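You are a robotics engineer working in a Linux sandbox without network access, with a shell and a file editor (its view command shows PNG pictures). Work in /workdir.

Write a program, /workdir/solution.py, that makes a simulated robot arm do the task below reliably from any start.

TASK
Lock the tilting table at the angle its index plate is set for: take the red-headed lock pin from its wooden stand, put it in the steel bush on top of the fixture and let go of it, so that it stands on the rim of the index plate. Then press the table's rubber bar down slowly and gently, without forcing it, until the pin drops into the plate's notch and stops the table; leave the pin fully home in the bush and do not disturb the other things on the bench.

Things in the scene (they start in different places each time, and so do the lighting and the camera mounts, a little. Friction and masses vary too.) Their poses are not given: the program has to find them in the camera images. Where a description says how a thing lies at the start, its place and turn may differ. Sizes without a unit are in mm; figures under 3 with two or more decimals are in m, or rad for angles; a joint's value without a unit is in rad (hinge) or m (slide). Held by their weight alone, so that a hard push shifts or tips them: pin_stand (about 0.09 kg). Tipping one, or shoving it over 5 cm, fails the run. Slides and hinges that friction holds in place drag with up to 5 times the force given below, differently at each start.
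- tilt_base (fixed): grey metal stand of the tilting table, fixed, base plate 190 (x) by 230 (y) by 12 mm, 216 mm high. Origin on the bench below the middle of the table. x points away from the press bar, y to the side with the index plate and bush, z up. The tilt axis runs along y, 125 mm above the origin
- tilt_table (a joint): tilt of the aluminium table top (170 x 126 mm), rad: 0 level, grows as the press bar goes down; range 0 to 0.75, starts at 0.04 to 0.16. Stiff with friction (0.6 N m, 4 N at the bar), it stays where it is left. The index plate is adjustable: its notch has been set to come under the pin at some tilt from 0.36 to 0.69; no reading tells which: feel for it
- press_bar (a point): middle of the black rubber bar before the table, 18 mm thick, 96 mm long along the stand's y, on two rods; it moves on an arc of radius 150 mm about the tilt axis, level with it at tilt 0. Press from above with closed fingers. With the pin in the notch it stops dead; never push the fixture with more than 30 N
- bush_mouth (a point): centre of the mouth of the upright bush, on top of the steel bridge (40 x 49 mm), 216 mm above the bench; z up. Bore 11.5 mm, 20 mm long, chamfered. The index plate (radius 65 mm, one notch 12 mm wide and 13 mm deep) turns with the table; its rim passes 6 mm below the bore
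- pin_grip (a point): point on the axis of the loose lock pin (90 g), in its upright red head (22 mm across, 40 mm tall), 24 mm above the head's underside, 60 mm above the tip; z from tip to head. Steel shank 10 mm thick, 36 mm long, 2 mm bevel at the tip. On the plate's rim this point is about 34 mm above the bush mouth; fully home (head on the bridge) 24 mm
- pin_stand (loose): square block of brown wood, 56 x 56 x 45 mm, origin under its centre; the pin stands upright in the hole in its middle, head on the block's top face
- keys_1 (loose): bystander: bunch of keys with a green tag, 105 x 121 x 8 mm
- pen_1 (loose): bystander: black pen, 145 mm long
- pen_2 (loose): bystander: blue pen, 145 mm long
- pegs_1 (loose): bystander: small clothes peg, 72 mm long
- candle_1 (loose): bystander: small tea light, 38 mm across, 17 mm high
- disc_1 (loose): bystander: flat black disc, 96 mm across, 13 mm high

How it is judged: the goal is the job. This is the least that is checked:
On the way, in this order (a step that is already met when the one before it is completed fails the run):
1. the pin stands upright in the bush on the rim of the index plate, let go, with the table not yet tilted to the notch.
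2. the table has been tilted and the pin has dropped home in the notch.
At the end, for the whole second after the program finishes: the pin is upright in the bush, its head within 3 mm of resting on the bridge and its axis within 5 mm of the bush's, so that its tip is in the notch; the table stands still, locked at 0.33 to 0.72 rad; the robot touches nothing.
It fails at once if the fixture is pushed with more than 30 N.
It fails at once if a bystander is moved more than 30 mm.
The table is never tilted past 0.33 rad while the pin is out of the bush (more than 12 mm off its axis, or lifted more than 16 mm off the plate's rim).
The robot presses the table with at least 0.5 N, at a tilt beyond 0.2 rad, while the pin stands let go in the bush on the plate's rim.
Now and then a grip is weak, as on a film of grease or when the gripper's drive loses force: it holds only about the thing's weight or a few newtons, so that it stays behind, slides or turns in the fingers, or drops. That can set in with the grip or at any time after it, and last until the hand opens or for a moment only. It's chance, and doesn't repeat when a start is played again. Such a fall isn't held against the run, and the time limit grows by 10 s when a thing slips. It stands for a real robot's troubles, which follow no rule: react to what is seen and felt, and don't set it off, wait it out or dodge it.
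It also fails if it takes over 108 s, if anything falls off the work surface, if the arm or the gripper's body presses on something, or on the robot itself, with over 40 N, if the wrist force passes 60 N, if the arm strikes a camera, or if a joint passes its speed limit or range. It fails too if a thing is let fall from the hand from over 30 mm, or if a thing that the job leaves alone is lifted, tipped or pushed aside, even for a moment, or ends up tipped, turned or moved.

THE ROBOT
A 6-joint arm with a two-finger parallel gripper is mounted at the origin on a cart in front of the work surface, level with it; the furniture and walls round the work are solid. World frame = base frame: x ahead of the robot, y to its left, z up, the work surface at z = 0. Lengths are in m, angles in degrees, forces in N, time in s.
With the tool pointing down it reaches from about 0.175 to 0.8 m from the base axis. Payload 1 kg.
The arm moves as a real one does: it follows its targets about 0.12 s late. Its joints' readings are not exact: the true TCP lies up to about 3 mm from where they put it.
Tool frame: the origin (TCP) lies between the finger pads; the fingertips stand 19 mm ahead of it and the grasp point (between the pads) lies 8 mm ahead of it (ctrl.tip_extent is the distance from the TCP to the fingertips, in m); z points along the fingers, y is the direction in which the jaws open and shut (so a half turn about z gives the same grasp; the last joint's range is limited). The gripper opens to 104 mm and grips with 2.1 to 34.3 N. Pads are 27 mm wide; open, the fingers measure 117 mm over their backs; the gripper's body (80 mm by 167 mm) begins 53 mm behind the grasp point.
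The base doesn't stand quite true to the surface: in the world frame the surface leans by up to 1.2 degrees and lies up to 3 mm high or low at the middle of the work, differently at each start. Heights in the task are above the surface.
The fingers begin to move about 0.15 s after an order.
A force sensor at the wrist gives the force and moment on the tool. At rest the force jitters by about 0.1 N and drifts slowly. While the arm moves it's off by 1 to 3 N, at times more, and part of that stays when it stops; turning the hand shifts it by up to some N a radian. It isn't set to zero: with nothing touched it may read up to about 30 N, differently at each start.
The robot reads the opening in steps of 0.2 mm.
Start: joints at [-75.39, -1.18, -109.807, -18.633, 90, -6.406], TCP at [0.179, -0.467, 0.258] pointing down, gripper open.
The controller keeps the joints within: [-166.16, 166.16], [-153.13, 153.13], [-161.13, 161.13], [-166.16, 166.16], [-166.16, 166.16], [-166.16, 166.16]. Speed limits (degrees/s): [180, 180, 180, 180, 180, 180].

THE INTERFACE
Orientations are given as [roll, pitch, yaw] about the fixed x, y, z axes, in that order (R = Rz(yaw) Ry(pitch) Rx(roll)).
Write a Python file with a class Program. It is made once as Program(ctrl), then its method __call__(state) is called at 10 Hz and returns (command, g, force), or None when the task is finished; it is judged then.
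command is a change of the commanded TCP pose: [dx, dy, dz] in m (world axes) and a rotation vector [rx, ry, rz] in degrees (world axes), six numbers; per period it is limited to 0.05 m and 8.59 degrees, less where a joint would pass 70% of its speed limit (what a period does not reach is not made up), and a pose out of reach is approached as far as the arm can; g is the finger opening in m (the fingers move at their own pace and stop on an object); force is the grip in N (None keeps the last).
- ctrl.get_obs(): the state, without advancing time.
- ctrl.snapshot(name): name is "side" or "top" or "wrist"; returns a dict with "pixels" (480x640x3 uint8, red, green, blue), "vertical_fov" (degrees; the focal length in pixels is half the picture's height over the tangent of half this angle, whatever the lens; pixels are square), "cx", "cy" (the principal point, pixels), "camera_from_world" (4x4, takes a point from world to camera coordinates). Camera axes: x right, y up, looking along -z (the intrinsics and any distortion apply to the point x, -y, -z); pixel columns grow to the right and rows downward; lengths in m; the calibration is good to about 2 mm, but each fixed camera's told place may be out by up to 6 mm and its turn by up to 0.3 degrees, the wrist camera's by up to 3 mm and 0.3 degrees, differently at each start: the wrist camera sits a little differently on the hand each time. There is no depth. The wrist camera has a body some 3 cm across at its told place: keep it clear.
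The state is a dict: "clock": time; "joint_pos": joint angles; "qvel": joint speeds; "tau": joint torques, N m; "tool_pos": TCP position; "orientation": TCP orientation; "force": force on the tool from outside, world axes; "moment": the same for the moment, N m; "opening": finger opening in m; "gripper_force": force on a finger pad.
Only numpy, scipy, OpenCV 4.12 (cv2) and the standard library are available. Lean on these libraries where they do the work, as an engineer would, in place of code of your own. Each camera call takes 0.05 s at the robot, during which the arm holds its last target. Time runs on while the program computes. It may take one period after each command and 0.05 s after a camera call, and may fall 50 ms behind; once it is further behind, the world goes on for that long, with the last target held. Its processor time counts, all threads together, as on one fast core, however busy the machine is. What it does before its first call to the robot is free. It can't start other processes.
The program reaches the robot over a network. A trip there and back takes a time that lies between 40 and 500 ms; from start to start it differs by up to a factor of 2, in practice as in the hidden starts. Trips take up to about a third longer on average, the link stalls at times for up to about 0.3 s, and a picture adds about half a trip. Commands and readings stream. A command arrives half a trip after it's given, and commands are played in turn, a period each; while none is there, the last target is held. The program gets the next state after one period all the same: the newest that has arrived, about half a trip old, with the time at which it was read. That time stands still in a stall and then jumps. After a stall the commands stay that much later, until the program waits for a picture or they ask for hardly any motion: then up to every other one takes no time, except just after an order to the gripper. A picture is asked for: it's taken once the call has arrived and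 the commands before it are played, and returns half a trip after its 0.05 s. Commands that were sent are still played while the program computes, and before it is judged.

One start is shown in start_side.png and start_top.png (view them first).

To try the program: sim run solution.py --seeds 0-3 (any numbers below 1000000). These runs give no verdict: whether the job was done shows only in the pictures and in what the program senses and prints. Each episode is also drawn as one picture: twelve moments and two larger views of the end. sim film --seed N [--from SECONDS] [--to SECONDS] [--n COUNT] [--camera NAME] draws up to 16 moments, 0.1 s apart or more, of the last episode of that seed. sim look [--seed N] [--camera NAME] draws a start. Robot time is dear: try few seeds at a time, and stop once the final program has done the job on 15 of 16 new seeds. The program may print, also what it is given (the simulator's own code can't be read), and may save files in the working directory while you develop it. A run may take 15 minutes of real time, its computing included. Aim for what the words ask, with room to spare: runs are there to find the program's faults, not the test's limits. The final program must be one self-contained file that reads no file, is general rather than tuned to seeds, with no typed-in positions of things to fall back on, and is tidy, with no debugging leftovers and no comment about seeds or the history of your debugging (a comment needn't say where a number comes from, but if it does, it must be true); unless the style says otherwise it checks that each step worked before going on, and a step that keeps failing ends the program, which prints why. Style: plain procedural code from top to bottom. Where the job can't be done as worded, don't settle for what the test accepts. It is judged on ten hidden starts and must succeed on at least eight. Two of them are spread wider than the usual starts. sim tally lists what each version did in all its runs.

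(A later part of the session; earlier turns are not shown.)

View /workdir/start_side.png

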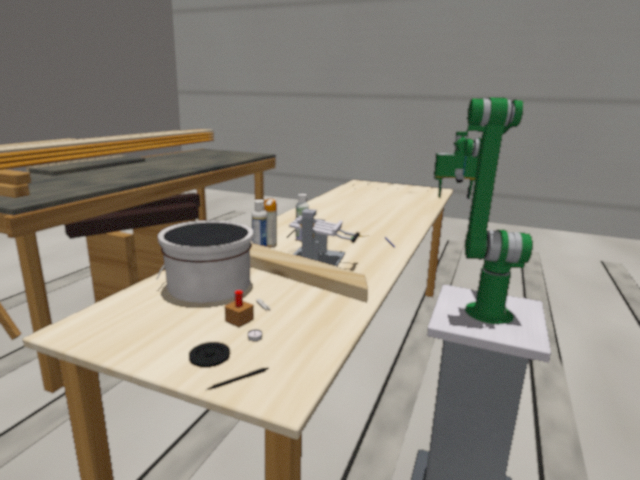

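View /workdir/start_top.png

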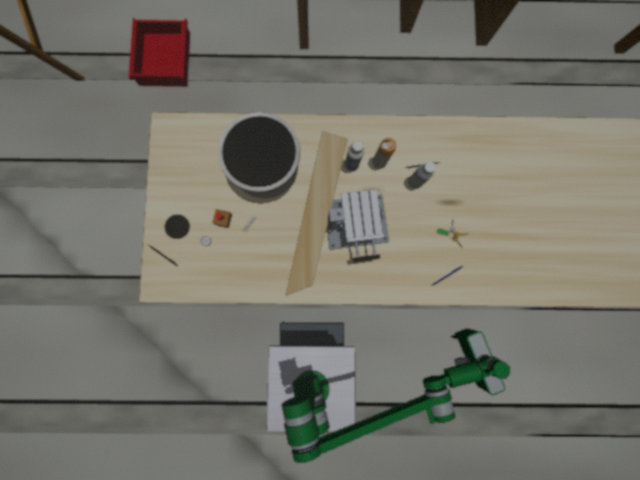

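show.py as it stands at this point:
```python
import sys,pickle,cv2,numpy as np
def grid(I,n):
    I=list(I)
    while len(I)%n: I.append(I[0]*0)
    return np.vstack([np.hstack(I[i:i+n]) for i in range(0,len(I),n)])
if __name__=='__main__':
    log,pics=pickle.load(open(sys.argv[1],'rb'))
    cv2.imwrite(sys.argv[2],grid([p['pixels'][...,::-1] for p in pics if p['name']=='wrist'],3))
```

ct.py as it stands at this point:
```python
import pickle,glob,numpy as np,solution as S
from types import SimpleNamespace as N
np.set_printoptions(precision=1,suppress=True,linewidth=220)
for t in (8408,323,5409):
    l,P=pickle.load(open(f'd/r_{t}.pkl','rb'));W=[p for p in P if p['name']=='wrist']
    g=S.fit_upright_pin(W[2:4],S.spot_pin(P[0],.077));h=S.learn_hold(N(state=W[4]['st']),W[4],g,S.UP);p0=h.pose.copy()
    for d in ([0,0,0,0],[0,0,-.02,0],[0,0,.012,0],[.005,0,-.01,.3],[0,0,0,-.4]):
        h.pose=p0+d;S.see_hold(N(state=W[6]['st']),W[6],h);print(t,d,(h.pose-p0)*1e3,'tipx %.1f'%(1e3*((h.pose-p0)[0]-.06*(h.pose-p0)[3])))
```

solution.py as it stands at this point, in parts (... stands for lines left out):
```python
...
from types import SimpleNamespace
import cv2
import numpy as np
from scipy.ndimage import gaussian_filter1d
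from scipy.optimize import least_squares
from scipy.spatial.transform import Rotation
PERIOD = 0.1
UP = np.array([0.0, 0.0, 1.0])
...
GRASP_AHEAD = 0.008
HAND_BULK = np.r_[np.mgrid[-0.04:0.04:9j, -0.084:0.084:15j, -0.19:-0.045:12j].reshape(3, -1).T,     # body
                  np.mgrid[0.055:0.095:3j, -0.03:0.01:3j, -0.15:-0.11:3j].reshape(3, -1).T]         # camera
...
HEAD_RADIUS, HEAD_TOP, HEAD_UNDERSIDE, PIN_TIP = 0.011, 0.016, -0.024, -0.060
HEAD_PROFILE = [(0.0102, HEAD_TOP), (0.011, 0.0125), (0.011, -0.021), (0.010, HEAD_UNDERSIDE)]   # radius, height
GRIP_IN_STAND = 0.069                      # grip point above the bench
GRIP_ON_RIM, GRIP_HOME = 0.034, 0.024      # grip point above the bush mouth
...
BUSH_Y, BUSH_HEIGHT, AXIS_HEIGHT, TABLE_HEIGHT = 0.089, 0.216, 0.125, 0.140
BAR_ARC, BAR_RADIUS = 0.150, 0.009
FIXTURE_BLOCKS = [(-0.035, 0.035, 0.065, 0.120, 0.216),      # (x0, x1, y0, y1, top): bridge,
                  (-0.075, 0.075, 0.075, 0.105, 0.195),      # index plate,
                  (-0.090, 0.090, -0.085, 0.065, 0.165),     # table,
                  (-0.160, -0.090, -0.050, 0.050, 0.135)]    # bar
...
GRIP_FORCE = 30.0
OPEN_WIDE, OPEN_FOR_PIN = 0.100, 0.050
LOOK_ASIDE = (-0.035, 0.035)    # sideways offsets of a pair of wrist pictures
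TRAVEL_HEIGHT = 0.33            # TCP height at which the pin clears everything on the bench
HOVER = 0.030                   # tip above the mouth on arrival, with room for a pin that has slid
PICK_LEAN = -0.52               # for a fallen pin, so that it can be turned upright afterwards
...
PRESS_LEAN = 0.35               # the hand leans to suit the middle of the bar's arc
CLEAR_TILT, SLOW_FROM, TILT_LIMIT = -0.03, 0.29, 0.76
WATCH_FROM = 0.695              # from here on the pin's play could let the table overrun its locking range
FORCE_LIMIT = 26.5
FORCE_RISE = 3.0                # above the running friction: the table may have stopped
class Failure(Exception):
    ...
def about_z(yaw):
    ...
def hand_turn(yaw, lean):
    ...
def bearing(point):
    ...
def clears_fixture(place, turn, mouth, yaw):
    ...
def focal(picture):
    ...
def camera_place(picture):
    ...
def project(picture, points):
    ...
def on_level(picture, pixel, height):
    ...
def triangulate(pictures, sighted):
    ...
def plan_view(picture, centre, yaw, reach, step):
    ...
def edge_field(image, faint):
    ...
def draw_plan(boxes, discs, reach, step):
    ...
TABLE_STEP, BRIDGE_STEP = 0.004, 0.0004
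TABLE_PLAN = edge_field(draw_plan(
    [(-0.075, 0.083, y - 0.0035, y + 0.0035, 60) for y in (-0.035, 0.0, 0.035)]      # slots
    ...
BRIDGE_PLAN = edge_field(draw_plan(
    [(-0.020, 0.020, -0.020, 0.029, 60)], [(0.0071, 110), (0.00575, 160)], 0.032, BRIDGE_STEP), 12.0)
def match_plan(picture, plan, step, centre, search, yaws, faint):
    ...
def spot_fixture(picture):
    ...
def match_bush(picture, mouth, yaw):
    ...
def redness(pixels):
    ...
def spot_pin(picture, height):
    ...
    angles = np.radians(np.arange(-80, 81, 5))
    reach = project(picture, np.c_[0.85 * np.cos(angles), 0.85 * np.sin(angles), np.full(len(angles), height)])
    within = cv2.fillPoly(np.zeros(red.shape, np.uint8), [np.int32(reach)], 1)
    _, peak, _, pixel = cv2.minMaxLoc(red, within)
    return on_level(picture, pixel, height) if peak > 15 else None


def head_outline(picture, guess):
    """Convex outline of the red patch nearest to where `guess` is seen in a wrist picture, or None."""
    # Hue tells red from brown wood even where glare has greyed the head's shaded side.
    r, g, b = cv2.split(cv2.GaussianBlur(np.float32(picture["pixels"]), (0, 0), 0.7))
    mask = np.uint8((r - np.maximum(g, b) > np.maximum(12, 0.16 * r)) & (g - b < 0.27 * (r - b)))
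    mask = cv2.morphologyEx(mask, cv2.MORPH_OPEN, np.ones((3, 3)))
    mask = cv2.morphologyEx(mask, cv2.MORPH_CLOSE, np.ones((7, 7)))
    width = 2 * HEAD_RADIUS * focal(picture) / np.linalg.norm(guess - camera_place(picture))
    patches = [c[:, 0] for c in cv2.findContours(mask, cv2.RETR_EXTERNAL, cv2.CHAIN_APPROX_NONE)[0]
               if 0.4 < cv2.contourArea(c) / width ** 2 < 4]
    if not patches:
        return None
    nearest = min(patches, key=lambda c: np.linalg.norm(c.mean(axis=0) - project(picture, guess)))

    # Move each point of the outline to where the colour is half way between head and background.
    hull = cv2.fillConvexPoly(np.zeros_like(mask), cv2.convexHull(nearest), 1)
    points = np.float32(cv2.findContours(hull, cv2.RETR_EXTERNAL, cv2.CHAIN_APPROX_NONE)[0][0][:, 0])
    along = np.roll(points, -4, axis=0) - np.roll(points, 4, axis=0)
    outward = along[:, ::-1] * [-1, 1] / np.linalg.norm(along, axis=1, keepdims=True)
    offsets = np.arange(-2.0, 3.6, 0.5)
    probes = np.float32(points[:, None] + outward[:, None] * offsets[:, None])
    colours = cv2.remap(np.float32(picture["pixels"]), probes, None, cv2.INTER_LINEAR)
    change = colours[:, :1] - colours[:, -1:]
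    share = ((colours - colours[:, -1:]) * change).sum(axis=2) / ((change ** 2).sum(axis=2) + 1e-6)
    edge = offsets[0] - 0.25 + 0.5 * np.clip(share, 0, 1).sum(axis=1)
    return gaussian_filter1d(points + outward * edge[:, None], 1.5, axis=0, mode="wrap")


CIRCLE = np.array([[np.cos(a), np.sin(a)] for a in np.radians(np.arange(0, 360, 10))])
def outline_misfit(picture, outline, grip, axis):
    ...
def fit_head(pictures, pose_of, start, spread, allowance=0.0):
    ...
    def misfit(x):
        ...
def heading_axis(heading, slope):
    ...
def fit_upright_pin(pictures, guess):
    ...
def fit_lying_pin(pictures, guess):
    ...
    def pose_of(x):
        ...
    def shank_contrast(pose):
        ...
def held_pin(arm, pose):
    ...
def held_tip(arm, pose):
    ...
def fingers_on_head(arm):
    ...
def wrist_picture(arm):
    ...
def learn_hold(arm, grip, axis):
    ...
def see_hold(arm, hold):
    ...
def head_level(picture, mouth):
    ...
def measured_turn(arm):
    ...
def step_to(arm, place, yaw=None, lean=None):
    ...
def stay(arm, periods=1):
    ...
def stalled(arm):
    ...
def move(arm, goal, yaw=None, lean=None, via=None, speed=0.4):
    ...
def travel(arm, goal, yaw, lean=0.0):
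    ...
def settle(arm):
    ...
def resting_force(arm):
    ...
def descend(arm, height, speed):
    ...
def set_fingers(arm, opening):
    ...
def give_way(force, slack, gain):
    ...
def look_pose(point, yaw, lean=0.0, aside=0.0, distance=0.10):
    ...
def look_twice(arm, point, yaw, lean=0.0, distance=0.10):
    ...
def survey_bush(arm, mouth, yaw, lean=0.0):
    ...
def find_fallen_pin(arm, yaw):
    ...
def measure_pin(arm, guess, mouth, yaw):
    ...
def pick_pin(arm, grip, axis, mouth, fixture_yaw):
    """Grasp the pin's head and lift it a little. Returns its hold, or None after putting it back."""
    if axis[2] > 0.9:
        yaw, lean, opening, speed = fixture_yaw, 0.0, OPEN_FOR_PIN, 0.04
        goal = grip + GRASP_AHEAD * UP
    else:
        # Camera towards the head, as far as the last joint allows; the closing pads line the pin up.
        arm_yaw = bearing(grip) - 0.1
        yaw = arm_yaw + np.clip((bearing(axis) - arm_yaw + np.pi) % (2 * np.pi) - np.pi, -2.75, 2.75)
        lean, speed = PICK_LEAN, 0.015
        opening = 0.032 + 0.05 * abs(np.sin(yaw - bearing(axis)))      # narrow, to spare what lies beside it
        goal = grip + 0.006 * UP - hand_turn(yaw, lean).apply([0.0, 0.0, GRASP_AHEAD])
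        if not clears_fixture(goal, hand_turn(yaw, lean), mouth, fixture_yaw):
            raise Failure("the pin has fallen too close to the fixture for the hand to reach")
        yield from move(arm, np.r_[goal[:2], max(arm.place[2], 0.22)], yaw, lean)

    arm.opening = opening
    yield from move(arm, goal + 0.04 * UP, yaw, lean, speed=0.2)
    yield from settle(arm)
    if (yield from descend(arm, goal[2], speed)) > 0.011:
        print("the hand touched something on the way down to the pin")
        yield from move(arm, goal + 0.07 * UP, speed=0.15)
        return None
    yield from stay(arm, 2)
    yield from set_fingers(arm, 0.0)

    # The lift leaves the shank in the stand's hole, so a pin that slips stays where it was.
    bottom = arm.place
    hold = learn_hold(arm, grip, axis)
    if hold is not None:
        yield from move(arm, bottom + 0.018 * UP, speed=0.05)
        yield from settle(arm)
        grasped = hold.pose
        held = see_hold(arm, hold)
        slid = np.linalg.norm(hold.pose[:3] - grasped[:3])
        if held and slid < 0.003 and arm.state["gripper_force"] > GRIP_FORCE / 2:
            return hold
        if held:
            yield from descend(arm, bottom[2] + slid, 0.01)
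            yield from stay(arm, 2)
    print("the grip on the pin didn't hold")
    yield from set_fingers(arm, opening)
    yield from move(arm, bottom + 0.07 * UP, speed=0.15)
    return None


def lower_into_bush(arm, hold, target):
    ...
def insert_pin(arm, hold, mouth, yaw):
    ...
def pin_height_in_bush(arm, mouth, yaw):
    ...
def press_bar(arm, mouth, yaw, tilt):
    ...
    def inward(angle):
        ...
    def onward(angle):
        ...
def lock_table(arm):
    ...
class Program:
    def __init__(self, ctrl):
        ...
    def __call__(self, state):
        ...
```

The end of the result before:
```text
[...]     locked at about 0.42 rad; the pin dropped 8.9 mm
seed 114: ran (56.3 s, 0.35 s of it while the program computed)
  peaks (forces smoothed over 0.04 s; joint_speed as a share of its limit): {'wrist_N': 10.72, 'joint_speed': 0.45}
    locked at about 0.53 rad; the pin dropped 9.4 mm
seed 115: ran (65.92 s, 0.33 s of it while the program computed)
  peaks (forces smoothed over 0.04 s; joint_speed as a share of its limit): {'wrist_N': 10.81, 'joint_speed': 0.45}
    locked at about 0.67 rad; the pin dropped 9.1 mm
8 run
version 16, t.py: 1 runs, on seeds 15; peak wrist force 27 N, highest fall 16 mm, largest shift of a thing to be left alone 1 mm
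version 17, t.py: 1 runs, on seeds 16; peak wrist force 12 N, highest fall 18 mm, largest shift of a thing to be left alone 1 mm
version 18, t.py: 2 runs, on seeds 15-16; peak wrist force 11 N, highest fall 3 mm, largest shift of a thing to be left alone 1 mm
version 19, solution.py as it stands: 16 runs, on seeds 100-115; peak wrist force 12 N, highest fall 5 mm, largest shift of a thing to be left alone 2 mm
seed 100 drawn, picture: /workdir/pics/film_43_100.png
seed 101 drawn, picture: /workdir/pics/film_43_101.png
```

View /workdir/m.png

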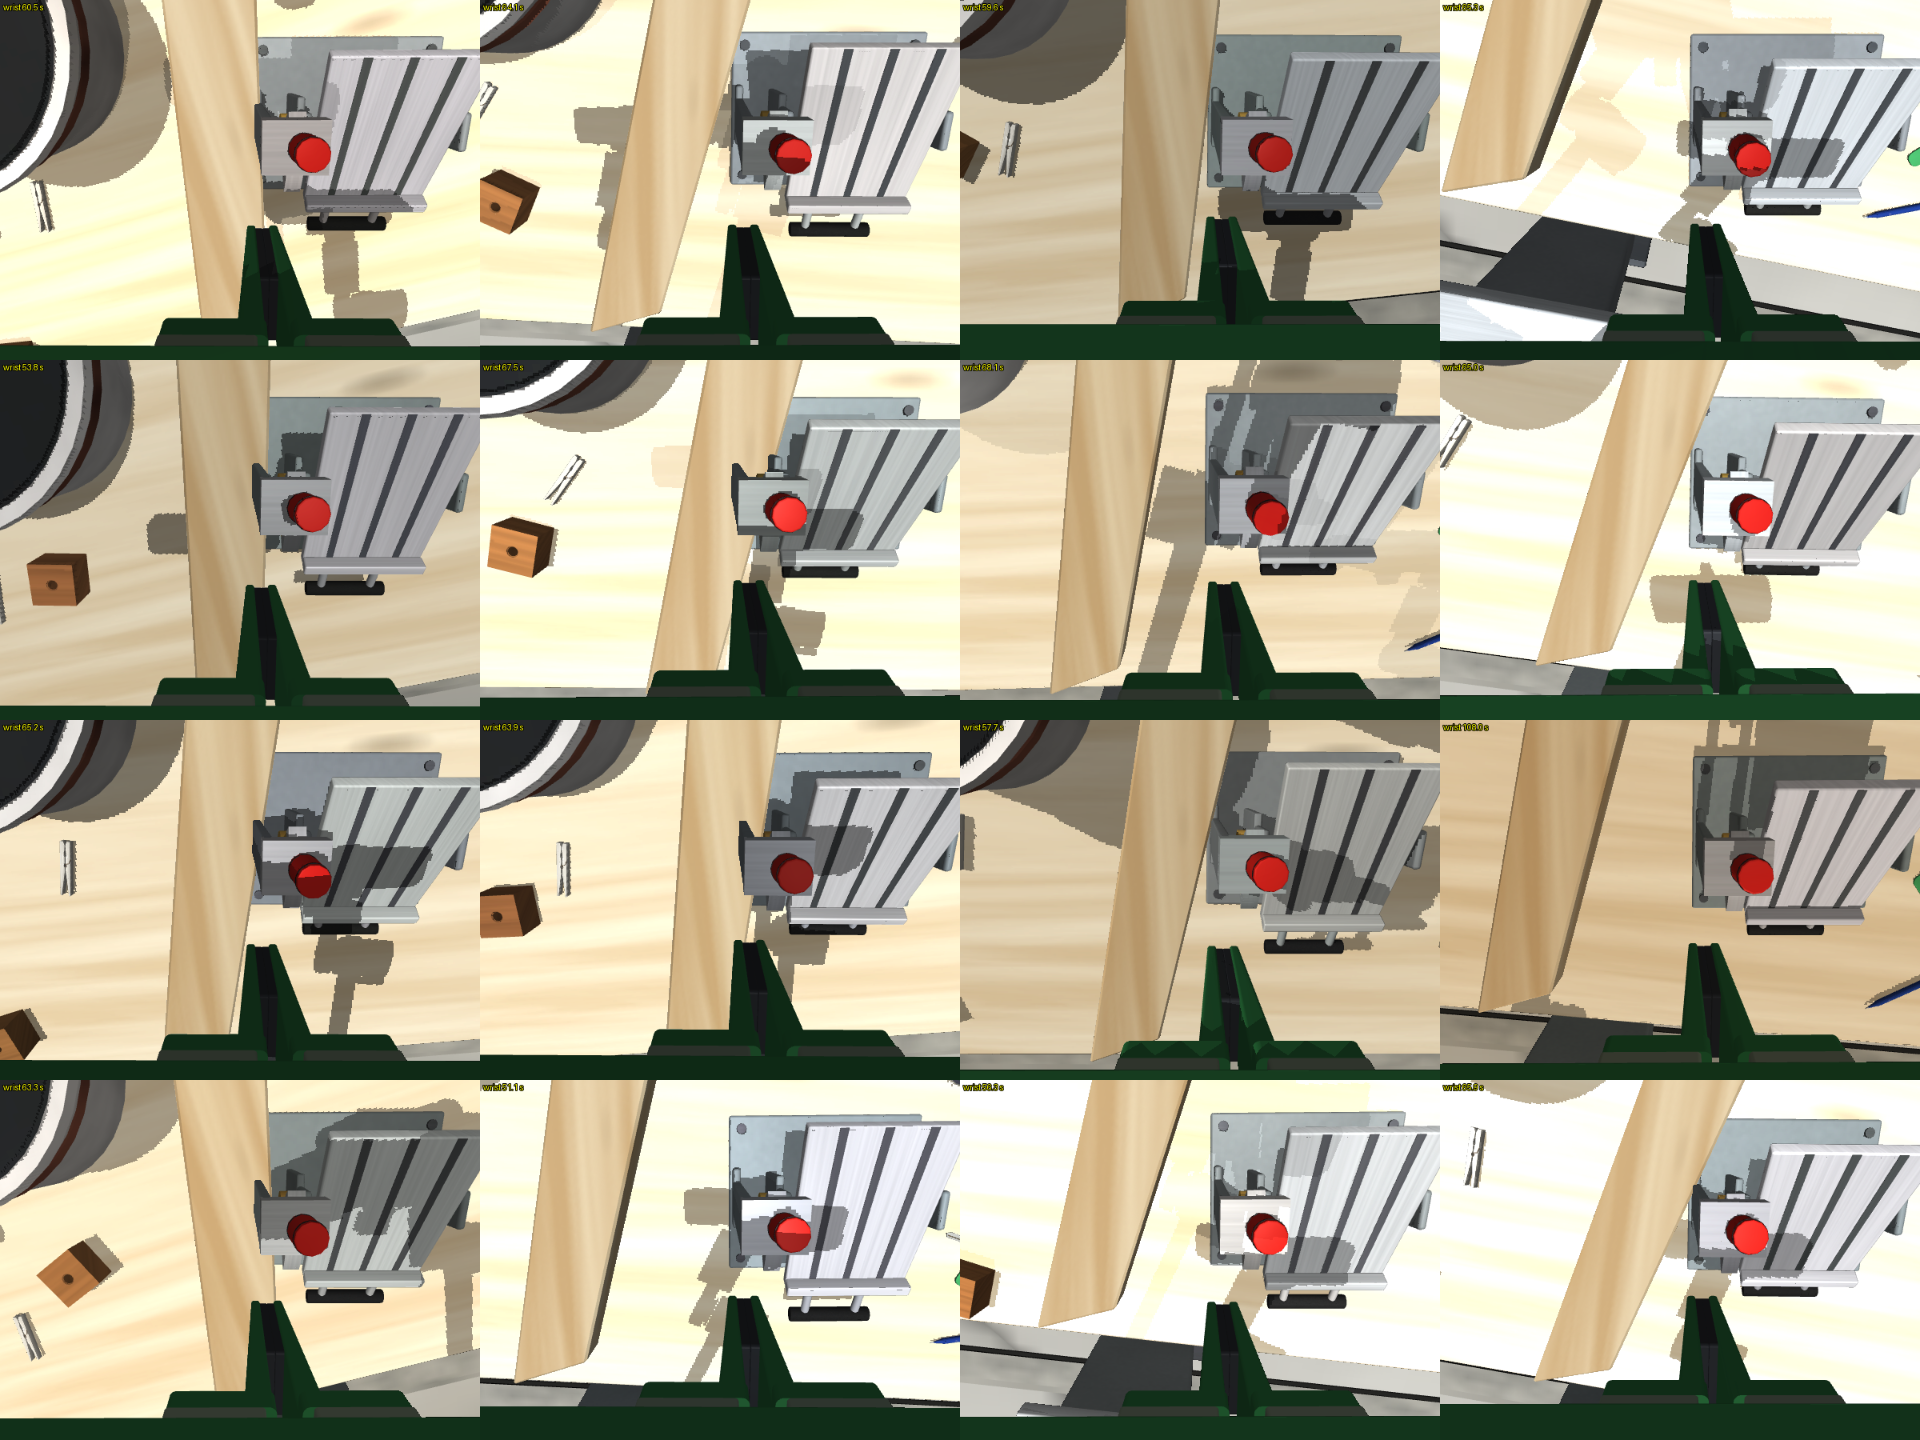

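```bash
cd /workdir; cat > stop.py <<'E'

def insert_pin(*a):
    raise Failure('test end')
    yield
_pp=pick_pin; K=[0]
def pick_pin(*a):
    r=yield from _pp(*a); K[0]+=1
    if K[0]>=2: raise Failure('test end')
    return r
E
cat solution.py dbg.py stop.py > t.py; (sim run t.py --seeds 111; sim run t.py --seeds 101) | grep -v '^ *match' | tee o3.txt; cat > ov2.py <<'E'
import pickle,cv2,re,numpy as np,solution as S
from show import grid
I=[]
for t in re.findall(r'tag (\d+)',open('o3.txt').read()):
  l,P=pickle.load(open(f'd/r_{t}.pkl','rb'));W=[p for p in P if p['name']=='wrist']
  for p in W[2:6]:
    o=S.head_outline(p,p['st']['tool_pos']-[0,0,.03]);c=o.mean(0).astype(int);sl=np.s_[c[1]-80:c[1]+80,c[0]-75:c[0]+75]
    v=cv2.convertScaleAbs(cv2.resize(p['pixels'][sl][...,::-1],None,fx=3,fy=3,interpolation=cv2.INTER_CUBIC),alpha=1.5)
    for q in (o-c+[75,80]+.5)*3-.5: cv2.circle(v,tuple(q.round().astype(int)),0,(0,255,255))
    I.append(v)
cv2.imwrite('a.png',grid(I,4))
E
python3 ov2.py
```

View /workdir/a.png

```text
seed 111: ran (31.02 s, 0.36 s of it while the program computed)
  peaks (forces smoothed over 0.04 s; joint_speed as a share of its limit): {'wrist_N': 1.38, 'joint_speed': 0.25}
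  printed:
    tag 9981
    5.3 survey_bush (array([ 0.5964, -0.1972,  0.2212]), np.float64(0.08726646259971649))
         fit [489.3175 391.9043  70.174   -7.9338  -8.6606] 0.32
         fit [-0.6615  1.2817  7.6117  0.4163] 2.06
         fit [ -2.1425   1.2048  10.613  -29.9755] 0.95
    the grip on the pin didn't hold
    18.5 pick_pin None
         fit [489.3192 391.7774  70.1526  -7.6725  -9.6803] 0.34
         fit [-0.6083  1.2774  7.6089  0.382 ] 1.99
         fit [ -2.6662   1.3531  11.1442 -39.345 ] 0.59
    the grip on the pin didn't hold
    29.6 pick_pin None
    stopped: test end
seed 111 drawn, picture: /workdir/pics/film_52_111.png
1 run
seed 101: ran (15.78 s, 0.37 s of it while the program computed)
  peaks (forces smoothed over 0.04 s; joint_speed as a share of its limit): {'wrist_N': 1.49, 'joint_speed': 0.26}
  printed:
    tag 17256
    5.2 survey_bush (array([ 0.6459, -0.1111,  0.2196]), np.float64(0.05235987755982989))
         fit [514.9983 214.1938  67.2011  -7.5069 -33.1857] 0.28
         fit [ 0.1941  0.5409  6.7534 -3.0666] 0.65
         fit [ 0.2935  0.5036  6.6782 -2.6167] 0.13
    14.4 pick_pin [ 0.0003  0.0005  0.0067 -0.0026]
    stopped: test end
seed 101 drawn, picture: /workdir/pics/film_53_101.png
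1 run
```

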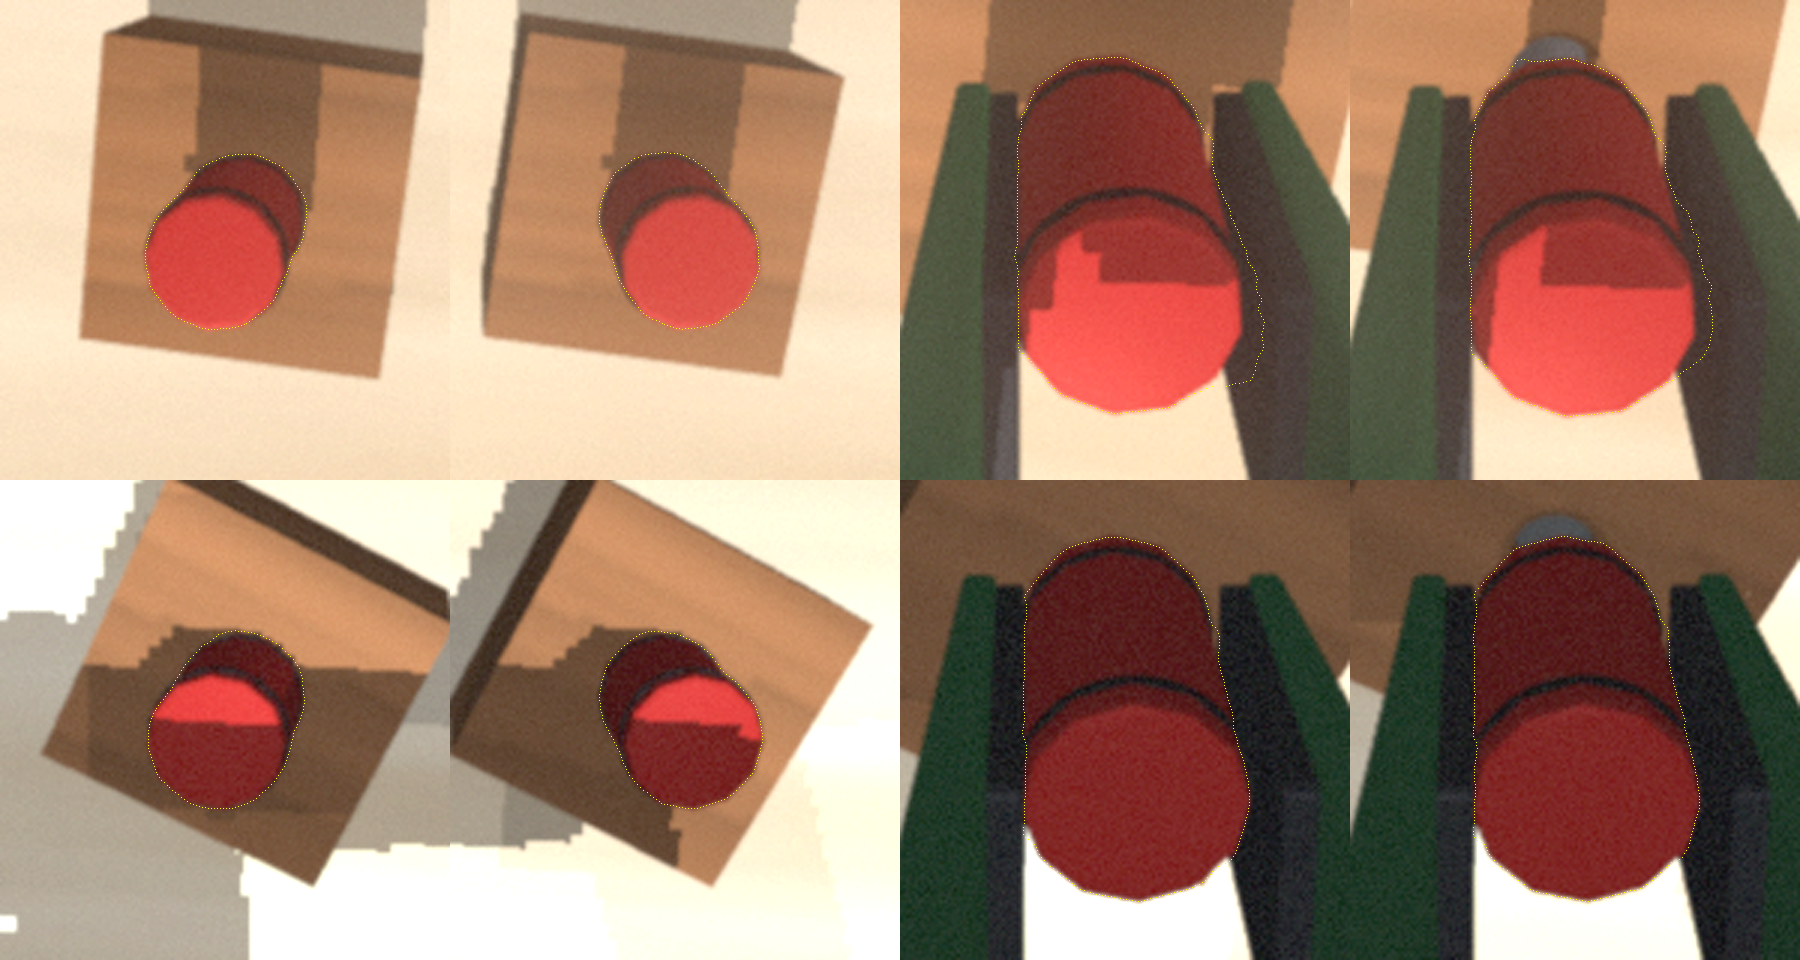

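```bash
cd /workdir; cp solution.py old.py; python3 - <<'E'
s=open('solution.py').read()
def sub(a,b):
    global s
    assert a in s,a
    s=s.replace(a,b)
def rep(a,b,new):
    global s
    i=s.index(a);j=s.index(b,i);s=s[:i]+new+s[j:]
rep("def head_outline","    points = np.float32(cv2.findContours(hull",'''def nearest_patch(picture, mask, guess):
    """Mask of the convex hull of the head-sized patch nearest to where `guess` is seen, or None."""
    mask = cv2.morphologyEx(np.uint8(mask), cv2.MORPH_OPEN, np.ones((3, 3)))
    mask = cv2.morphologyEx(mask, cv2.MORPH_CLOSE, np.ones((7, 7)))
    width = 2 * HEAD_RADIUS * focal(picture) / np.linalg.norm(guess - camera_place(picture))
    patches = [c[:, 0] for c in cv2.findContours(mask, cv2.RETR_EXTERNAL, cv2.CHAIN_APPROX_NONE)[0]
               if 0.4 < cv2.contourArea(c) / width ** 2 < 4]
    if not patches:
        return None
    nearest = min(patches, key=lambda c: np.linalg.norm(c.mean(axis=0) - project(picture, guess)))
    return cv2.fillConvexPoly(np.zeros_like(mask), cv2.convexHull(nearest), 1)


def head_outline(picture, guess):
    """Outline of the red head near `guess` in a wrist picture, or None."""
    # Hue tells red from brown wood even where glare has greyed the head's shaded side.
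    r, g, b = cv2.split(cv2.GaussianBlur(np.float32(picture["pixels"]), (0, 0), 0.7))
    excess = r - np.maximum(g, b)
    red = (excess > np.maximum(12, 0.16 * r)) & (g - b < 0.27 * (r - b))
    hull = nearest_patch(picture, red, guess)
    if hull is not None:
        # A bright head casts a red glow on the pads: leave out what is much duller than the head itself.
        hull = nearest_patch(picture, red & (excess > min(24, 0.45 * np.percentile(excess[hull > 0], 20))), guess)
    if hull is None:
        return None

    # Move each point of the outline to where the colour is half way between head and background.
''')
sub("slid < 0.003","slid < 0.005")
open('solution.py','w').write(s)
E
cat > rp.py <<'E'
import pickle,cv2,glob,numpy as np,solution,old
from types import SimpleNamespace as N
np.set_printoptions(precision=1,suppress=True,linewidth=220)
for f in sorted(glob.glob('d/r_*.pkl')):
  l,P=pickle.load(open(f,'rb'));W=[p for p in P if p['name']=='wrist'];out=[]
  for S in (old,solution):
    two=lambda pics,g:S.fit_head(pics,lambda x:(x[:3],S.Rotation.from_rotvec([x[3],x[4],0]).apply(S.UP)),np.r_[g,0,0],[.05]*3+[.02]*2)
    arm=lambda p:N(state=p['st'],ctrl=N(snapshot=lambda n:p,get_obs=lambda:p['st']))
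    a=two(W[2:4],S.spot_pin(P[0],.077));h=S.learn_hold(arm(W[4]),a.pose[:3],S.UP);p0=h.pose;T=[];D=[]
    for p in W[5:8]:
        if .02<p['st']['opening']<.023: S.see_hold(arm(p),h);d=h.pose-p0;T.append(d[0]-.06*d[3]);D.append(np.linalg.norm(d[:3]))
    m=S.spot_fixture(P[0])[0]+[0,0,.03];c=two(W[-2:],m)
    out.append('err %.2f %.2f %.2f slid %s tip %s'%(a.error,np.abs(h.look).mean(),c.error,np.array(D)*1e3,np.array(T)*1e3))
  print(f[4:9],'%-66s | %s'%tuple(out))
E
python3 rp.py; python3 ov2.py
```

View /workdir/a.png

```text
10419 err 0.50 0.56 0.42 slid [0.1 1.2 1.6] tip [ 0.1  0.2 -0.1]         | err 0.50 0.62 0.42 slid [0.1 0.4 0.6] tip [ 0.2  0.2 -0.1]
12613 err 0.50 0.76 0.45 slid [0.1] tip [0.4]                            | err 0.50 0.67 0.44 slid [0.1] tip [0.6]
17256 err 0.28 0.65 inf slid [0.3] tip [0.2]                             | err 0.27 0.66 inf slid [0.1] tip [0.2]
18954 err 0.37 0.56 0.32 slid [0.7 1.  0.5] tip [0.5 0.1 0.3]            | err 0.37 0.45 0.31 slid [0.4 0.4 0.3] tip [0.4 0.2 0.2]
2416. err 0.38 0.59 0.42 slid [0.1 0.4 0.6] tip [ 0.1  0.4 -0. ]         | err 0.38 0.59 0.37 slid [0.3 0.3 0.2] tip [ 0.1  0.1 -0.2]
323.p err 0.56 0.66 0.61 slid [0.2 1.5 1.1] tip [ 0.1 -0.  -0. ]         | err 0.56 0.56 0.63 slid [0.5 0.4 0.3] tip [-0.  -0.2 -0.2]
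3706. err 0.50 0.49 0.45 slid [0.1 0.4 2.5] tip [ 0.2 -0.   0. ]         | err 0.50 0.49 0.43 slid [0.1 0.3 2.5] tip [ 0.1 -0.1 -0. ]
3712. err 0.49 0.58 inf slid [0.8] tip [0.5]                             | err 0.49 0.57 inf slid [0.2] tip [0.4]
4035. err 0.57 0.64 0.89 slid [1.] tip [0.3]                             | err 0.57 0.62 1.55 slid [0.4] tip [0.1]
4513. err 0.32 0.71 0.79 slid [0.5] tip [-0.2]                           | err 0.32 0.69 0.80 slid [0.5] tip [-0.6]
5409. err 0.34 0.58 0.35 slid [0.5 0.6 1.1] tip [-0.3 -0.2 -0.4]         | err 0.34 0.64 0.33 slid [0.2 0.4 0.4] tip [-0.3 -0.3 -0.5]
626.p err 0.67 0.57 0.63 slid [0.2 0.6 0.8] tip [0.  0.1 0. ]            | err 0.67 0.58 0.61 slid [0.8 1.  1. ] tip [-0.   0.  -0.1]
6577. err 0.67 0.71 0.52 slid [0.4 1.  0.5] tip [ 0.6  0.1 -0. ]         | err 0.67 0.69 0.50 slid [0.2 0.8 0.4] tip [ 0.4 -0.1 -0.2]
7617. err 0.38 0.66 0.49 slid [0.3] tip [0.]                             | err 0.37 0.71 0.47 slid [0.5] tip [-0.1]
8385. err 0.59 0.67 0.30 slid [0.5 0.8 0.3] tip [-0.3 -0.1 -0.1]         | err 0.58 0.68 0.30 slid [0.2 0.4 0.4] tip [-0.2 -0.2 -0.2]
8408. err 0.48 0.56 0.39 slid [0.2 1.8 1.4] tip [ 0.5 -0.2  0.1]         | err 0.48 0.60 1.35 slid [0.4 1.4 0.5] tip [ 0.5 -0.7 -0.1]
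8448. err 0.45 0.58 inf slid [0.3] tip [0.4]                             | err 0.43 0.58 inf slid [0.3] tip [0.3]
9241. err 0.62 0.74 0.54 slid [0.5 1.  1.2] tip [-0.4 -0.5 -0.4]         | err 0.62 0.75 0.53 slid [0.8 1.1 1.1] tip [-0.5 -0.6 -0.4]
9981. err 0.32 2.06 inf slid [3.1] tip [0.5]                             | err 0.32 0.47 inf slid [0.5] tip [0.4]
```

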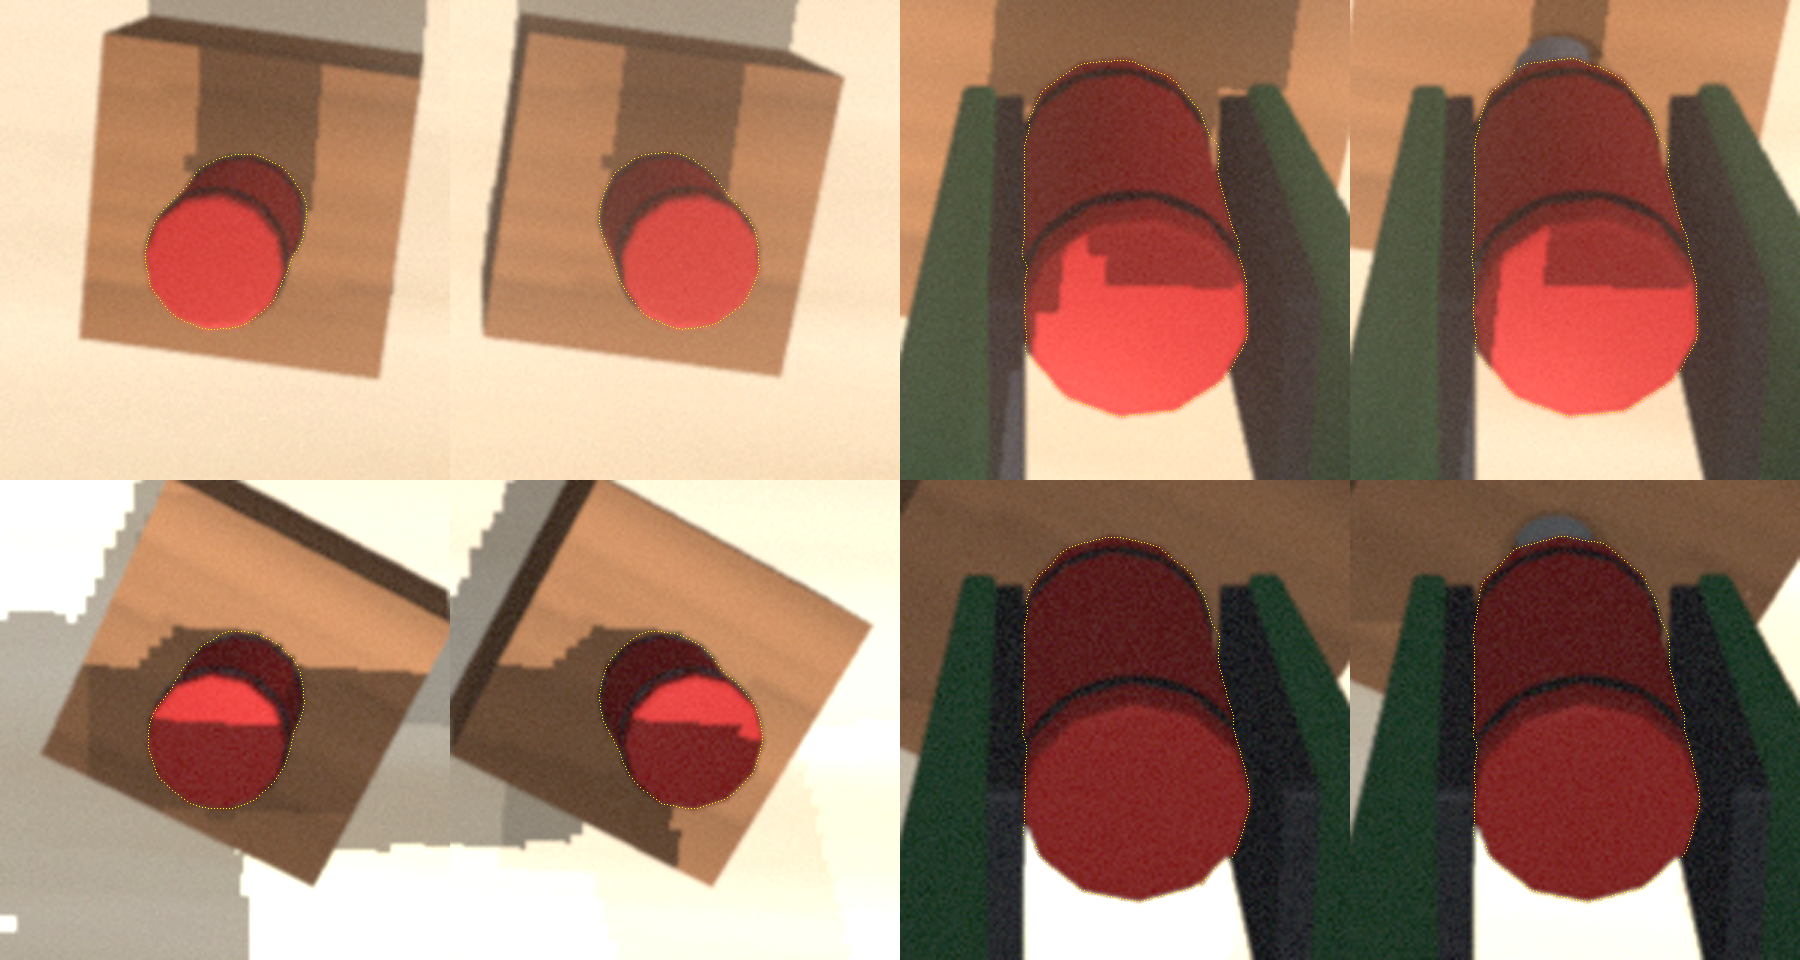

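```bash
cd /workdir; python3 - <<'E'
s=open('solution.py').read()
a='''    if hull is not None:
        # A bright head casts a red glow on the pads: leave'''
assert a in s
s=s.replace(a,'''    in_hand = np.linalg.norm(guess - camera_place(picture)) < 0.19
    if hull is not None and in_hand:
        # A bright head casts a red glow on the pads: leave''')
open('solution.py','w').write(s)
E
python3 rp.py | grep -e ^8408 -e ^9981 -e ^4035; awk 'length>120' solution.py; sim run solution.py --seeds 111 | grep -v -e drawn -e printed;  sim run solution.py --seeds 200-207 | tee f1.txt | grep -v -e drawn -e printed
```

```text
4035. err 0.57 0.64 0.89 slid [1.] tip [0.3]                             | err 0.57 0.62 1.54 slid [0.4] tip [0.1]
8408. err 0.48 0.56 0.39 slid [0.2 1.8 1.4] tip [ 0.5 -0.2  0.1]         | err 0.48 0.60 0.39 slid [0.4 1.4 0.5] tip [ 0.5 -0.7 -0.1]
9981. err 0.32 2.06 inf slid [3.1] tip [0.5]                             | err 0.32 0.47 inf slid [0.5] tip [0.4]
seed 111: ran (68.6 s, 0.33 s of it while the program computed)
  peaks (forces smoothed over 0.04 s; joint_speed as a share of its limit): {'wrist_N': 10.89, 'joint_speed': 0.43}
    locked at about 0.69 rad; the pin dropped 8.5 mm
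1 run
seed 200: ran (59.93 s, 0.37 s of it while the program computed)
  peaks (forces smoothed over 0.04 s; joint_speed as a share of its limit): {'wrist_N': 11.21, 'joint_speed': 0.5}
    locked at about 0.58 rad; the pin dropped 8.8 mm
seed 201: ran (61.09 s, 0.38 s of it while the program computed)
  peaks (forces smoothed over 0.04 s; joint_speed as a share of its limit): {'wrist_N': 11.11, 'joint_speed': 0.44}
    locked at about 0.59 rad; the pin dropped 8.7 mm
seed 202: ran (61.77 s, 0.33 s of it while the program computed)
  peaks (forces smoothed over 0.04 s; joint_speed as a share of its limit): {'wrist_N': 10.39, 'joint_speed': 0.46}
    locked at about 0.59 rad; the pin dropped 8.7 mm
seed 203: ran (55.08 s, 0.33 s of it while the program computed)
  peaks (forces smoothed over 0.04 s; joint_speed as a share of its limit): {'wrist_N': 11.52, 'joint_speed': 0.44}
    locked at about 0.46 rad; the pin dropped 9.5 mm
seed 204: ran (68.81 s, 0.35 s of it while the program computed)
  peaks (forces smoothed over 0.04 s; joint_speed as a share of its limit): {'wrist_N': 10.8, 'joint_speed': 0.52}
    locked at about 0.68 rad; the pin dropped 9.0 mm
seed 205: ran (64.29 s, 0.36 s of it while the program computed)
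  peaks (forces smoothed over 0.04 s; joint_speed as a share of its limit): {'wrist_N': 8.33, 'joint_speed': 0.52}
    locked at about 0.68 rad; the pin dropped 9.2 mm
seed 206: ran (65.53 s, 0.37 s of it while the program computed)
  peaks (forces smoothed over 0.04 s; joint_speed as a share of its limit): {'wrist_N': 10.15, 'joint_speed': 0.49}
    locked at about 0.68 rad; the pin dropped 9.6 mm
seed 207: ran (60.68 s, 0.31 s of it while the program computed)
  peaks (forces smoothed over 0.04 s; joint_speed as a share of its limit): {'wrist_N': 10.14, 'joint_speed': 0.47}
    locked at about 0.56 rad; the pin dropped 9.3 mm
8 run
```

```bash
cd /workdir; sim run solution.py --seeds 208-215 | tee f2.txt | grep -v -e drawn -e printed; sim tally | tail -2; python3 - <<'E'
import re,cv2
from show import grid
F=re.findall(r'picture: (\S+)',open('f1.txt').read()+open('f2.txt').read())
cv2.imwrite('m.png',grid([cv2.resize(cv2.imread(f)[675:,:600],(480,360)) for f in F],4))
E
sed -n '/^def press_bar/,/^def lock_table/p' solution.py; grep -n -i -e seed -e 'open(' -e pickle solution.py
```

View /workdir/m.png

```text
seed 208: ran (54.13 s, 0.42 s of it while the program computed)
  peaks (forces smoothed over 0.04 s; joint_speed as a share of its limit): {'wrist_N': 10.77, 'joint_speed': 0.45}
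    locked at about 0.50 rad; the pin dropped 8.9 mm
seed 209: ran (56.18 s, 0.35 s of it while the program computed)
  peaks (forces smoothed over 0.04 s; joint_speed as a share of its limit): {'wrist_N': 11.17, 'joint_speed': 0.5}
    locked at about 0.50 rad; the pin dropped 9.2 mm
seed 210: ran (59.93 s, 0.33 s of it while the program computed)
  peaks (forces smoothed over 0.04 s; joint_speed as a share of its limit): {'wrist_N': 10.93, 'joint_speed': 0.46}
    locked at about 0.55 rad; the pin dropped 8.6 mm
seed 211: ran (54.19 s, 0.36 s of it while the program computed)
  peaks (forces smoothed over 0.04 s; joint_speed as a share of its limit): {'wrist_N': 10.7, 'joint_speed': 0.43}
    locked at about 0.43 rad; the pin dropped 9.1 mm
seed 212: ran (65.16 s, 0.33 s of it while the program computed)
  peaks (forces smoothed over 0.04 s; joint_speed as a share of its limit): {'wrist_N': 10.9, 'joint_speed': 0.44}
    locked at about 0.69 rad; the pin dropped 9.4 mm
seed 213: ran (53.5 s, 0.41 s of it while the program computed)
  peaks (forces smoothed over 0.04 s; joint_speed as a share of its limit): {'wrist_N': 10.53, 'joint_speed': 0.47}
    locked at about 0.50 rad; the pin dropped 9.0 mm
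seed 214: ran (55.23 s, 0.34 s of it while the program computed)
  peaks (forces smoothed over 0.04 s; joint_speed as a share of its limit): {'wrist_N': 9.46, 'joint_speed': 0.41}
    locked at about 0.49 rad; the pin dropped 8.8 mm
seed 215: ran (67.82 s, 0.37 s of it while the program computed)
  peaks (forces smoothed over 0.04 s; joint_speed as a share of its limit): {'wrist_N': 11.04, 'joint_speed': 0.41}
    locked at about 0.69 rad; the pin dropped 8.8 mm
8 run
version 20, t.py: 2 runs, on seeds 101,111; peak wrist force 2 N, highest fall 1 mm, largest shift of a thing to be left alone 1 mm
version 21, solution.py as it stands: 17 runs, on seeds 111,200-215; peak wrist force 12 N, highest fall 3 mm, largest shift of a thing to be left alone 3 mm
def press_bar(arm, mouth, yaw, tilt):
    """Press the bar down its arc, from a tilt clear of it, until the pin locks the table. Returns the tilt."""
    pivot = mouth + about_z(yaw).apply([0.0, -BUSH_Y, AXIS_HEIGHT - BUSH_HEIGHT])
    to_bar = hand_turn(yaw, PRESS_LEAN).apply([0.0, 0.0, arm.ctrl.tip_extent + BAR_RADIUS])

    def inward(angle):
        return heading_axis(yaw, angle)

    def onward(angle):
        return heading_axis(yaw, angle - np.pi / 2)

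    arm.opening = 0.0
    start = pivot - BAR_ARC * inward(tilt) - to_bar
    yield from travel(arm, start + 0.02 * UP, yaw, PRESS_LEAN)
    yield from move(arm, start, speed=0.05)
    yield from settle(arm)
    level = head_level(arm.ctrl.snapshot("side"), mouth)
    zero = yield from resting_force(arm)

    friction = []
    drift = np.zeros(3)
    feel_from, next_look = max(SLOW_FROM, tilt + 0.08), WATCH_FROM
    while True:
        if stalled(arm):
            yield from stay(arm)
            continue
        force = arm.state["force"] - zero
        push, size = -force @ onward(tilt), np.linalg.norm(force)
        bar = arm.state["tool_pos"] + to_bar - pivot
        reached = np.arctan2(-bar[2], np.linalg.norm(bar[:2]))
        if reached > TILT_LIMIT or tilt > TILT_LIMIT + 0.1:
            break
        resisted = size > FORCE_LIMIT or (tilt > feel_from and push > np.median(friction[-40:]) + FORCE_RISE)
        if resisted:
            friction += [push] * 25
            tilt -= 0.005
            yield from step_to(arm, pivot - BAR_ARC * inward(tilt) - to_bar + drift)
        if resisted or tilt > next_look:
            # A stiff spot feels like the stop at first: the side camera tells whether the pin is down.
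            now = head_level(arm.ctrl.snapshot("side"), mouth)
            dropped = resisted if level is None or now is None else level - now > 0.006
            if dropped or size > FORCE_LIMIT:
                break
            next_look = max(next_look, tilt + 0.007)
            yield from stay(arm)
            continue
        if push > 2.0 or not friction:
            friction.append(push)
        speed = np.clip((FORCE_LIMIT + 1 - size) * 0.0006, 0.0008, 0.003 if tilt > SLOW_FROM else 0.010)
        tilt += speed * PERIOD / BAR_ARC
        drift += give_way(force + push * onward(tilt), 1.5, 0.0003)
        drift *= min(1.0, 0.006 / max(np.linalg.norm(drift), 1e-9))
        yield from step_to(arm, pivot - BAR_ARC * inward(tilt) - to_bar + drift)

    yield from move(arm, arm.place - 0.03 * onward(PRESS_LEAN), speed=0.06)
    return reached


def lock_table(arm):
```

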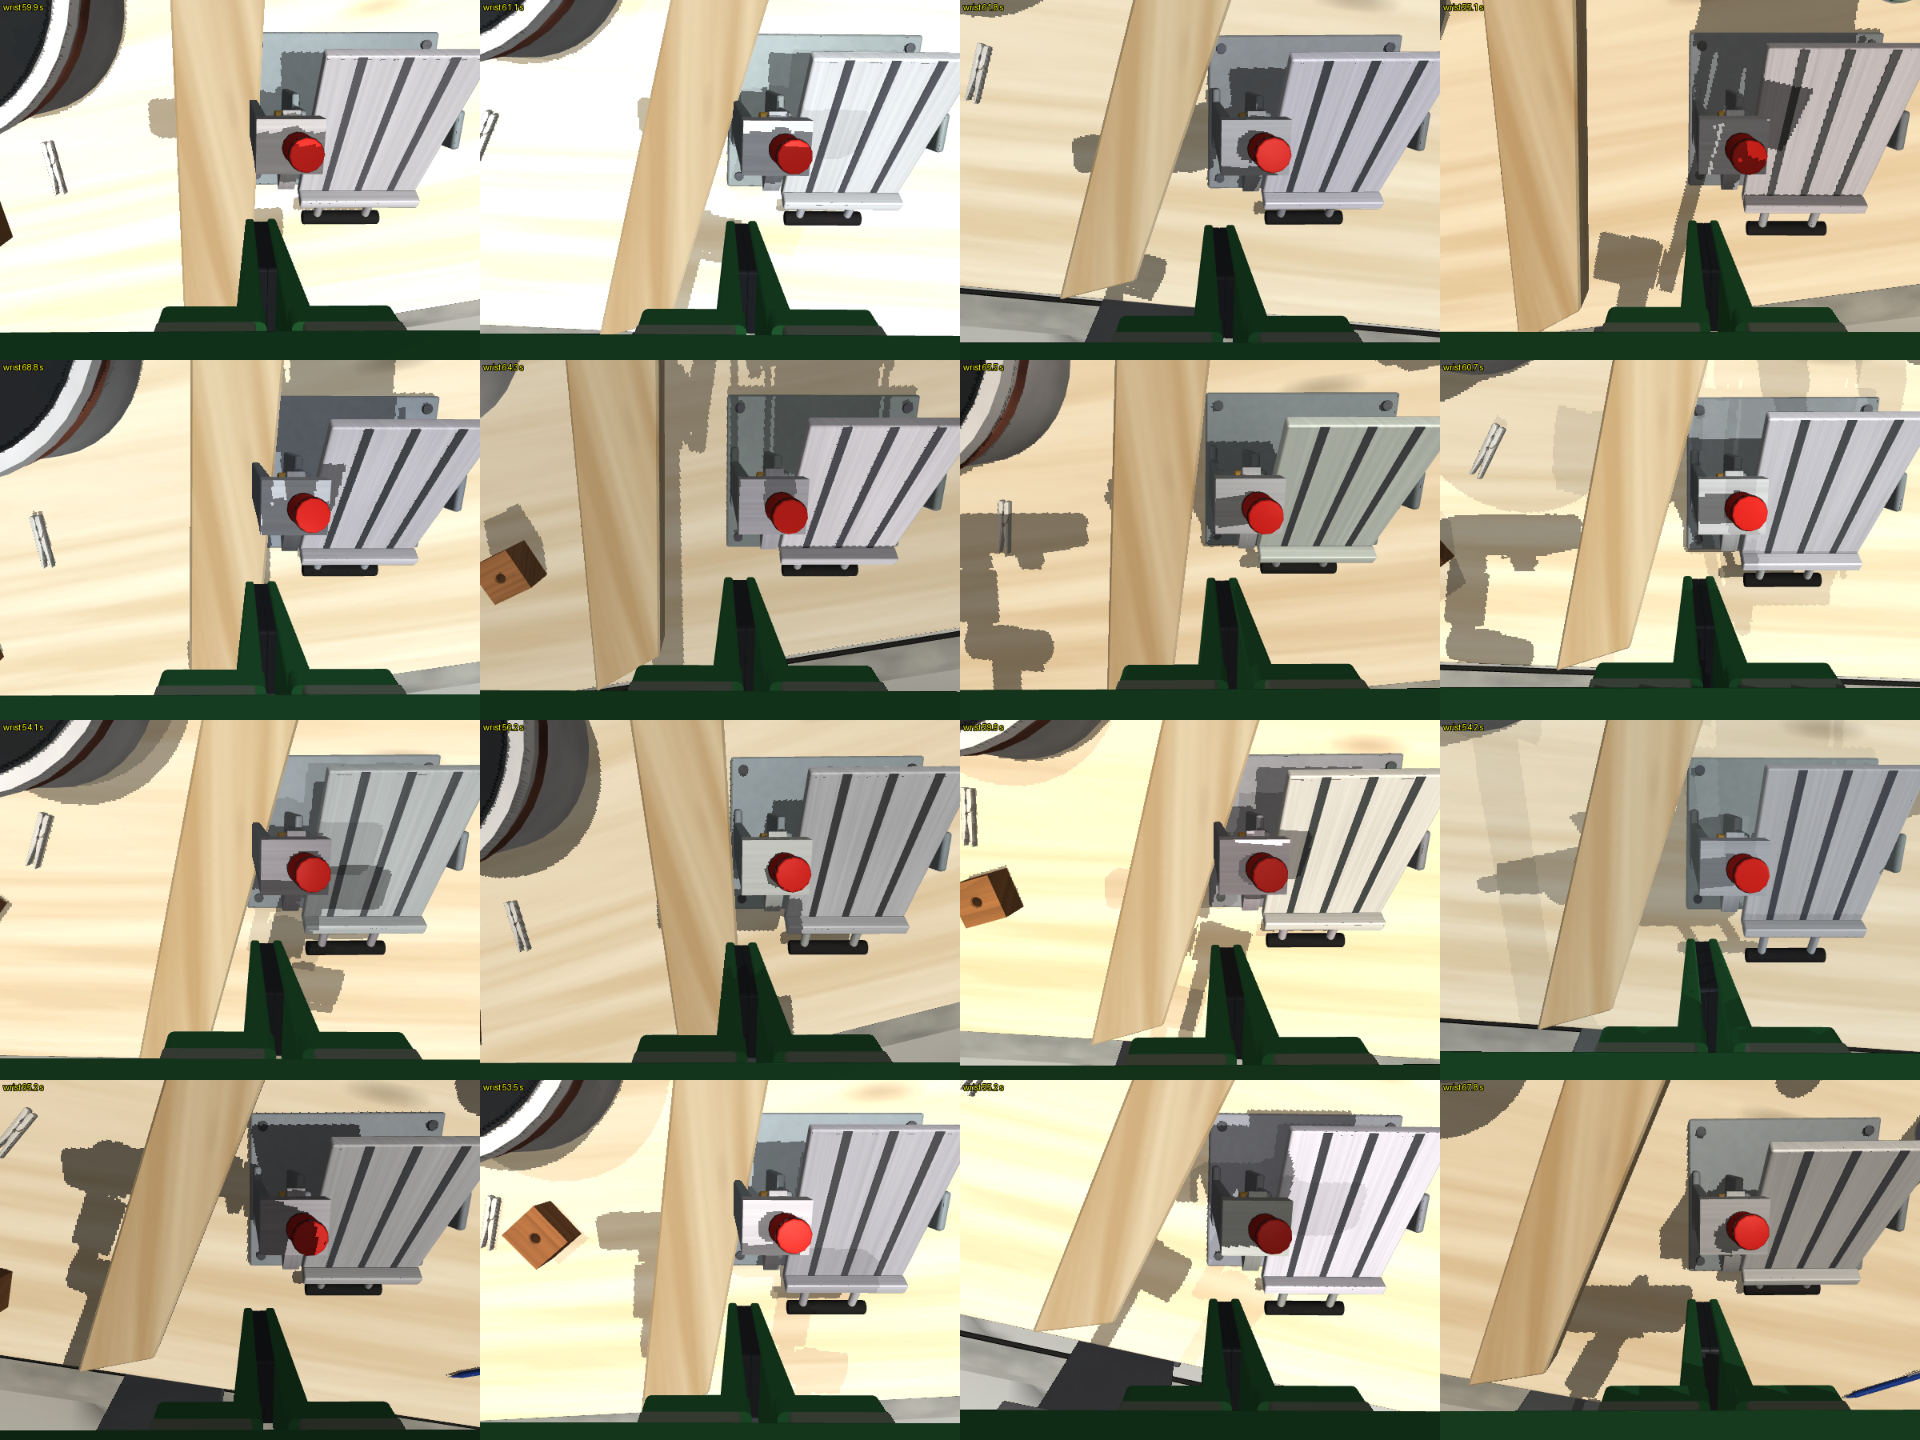

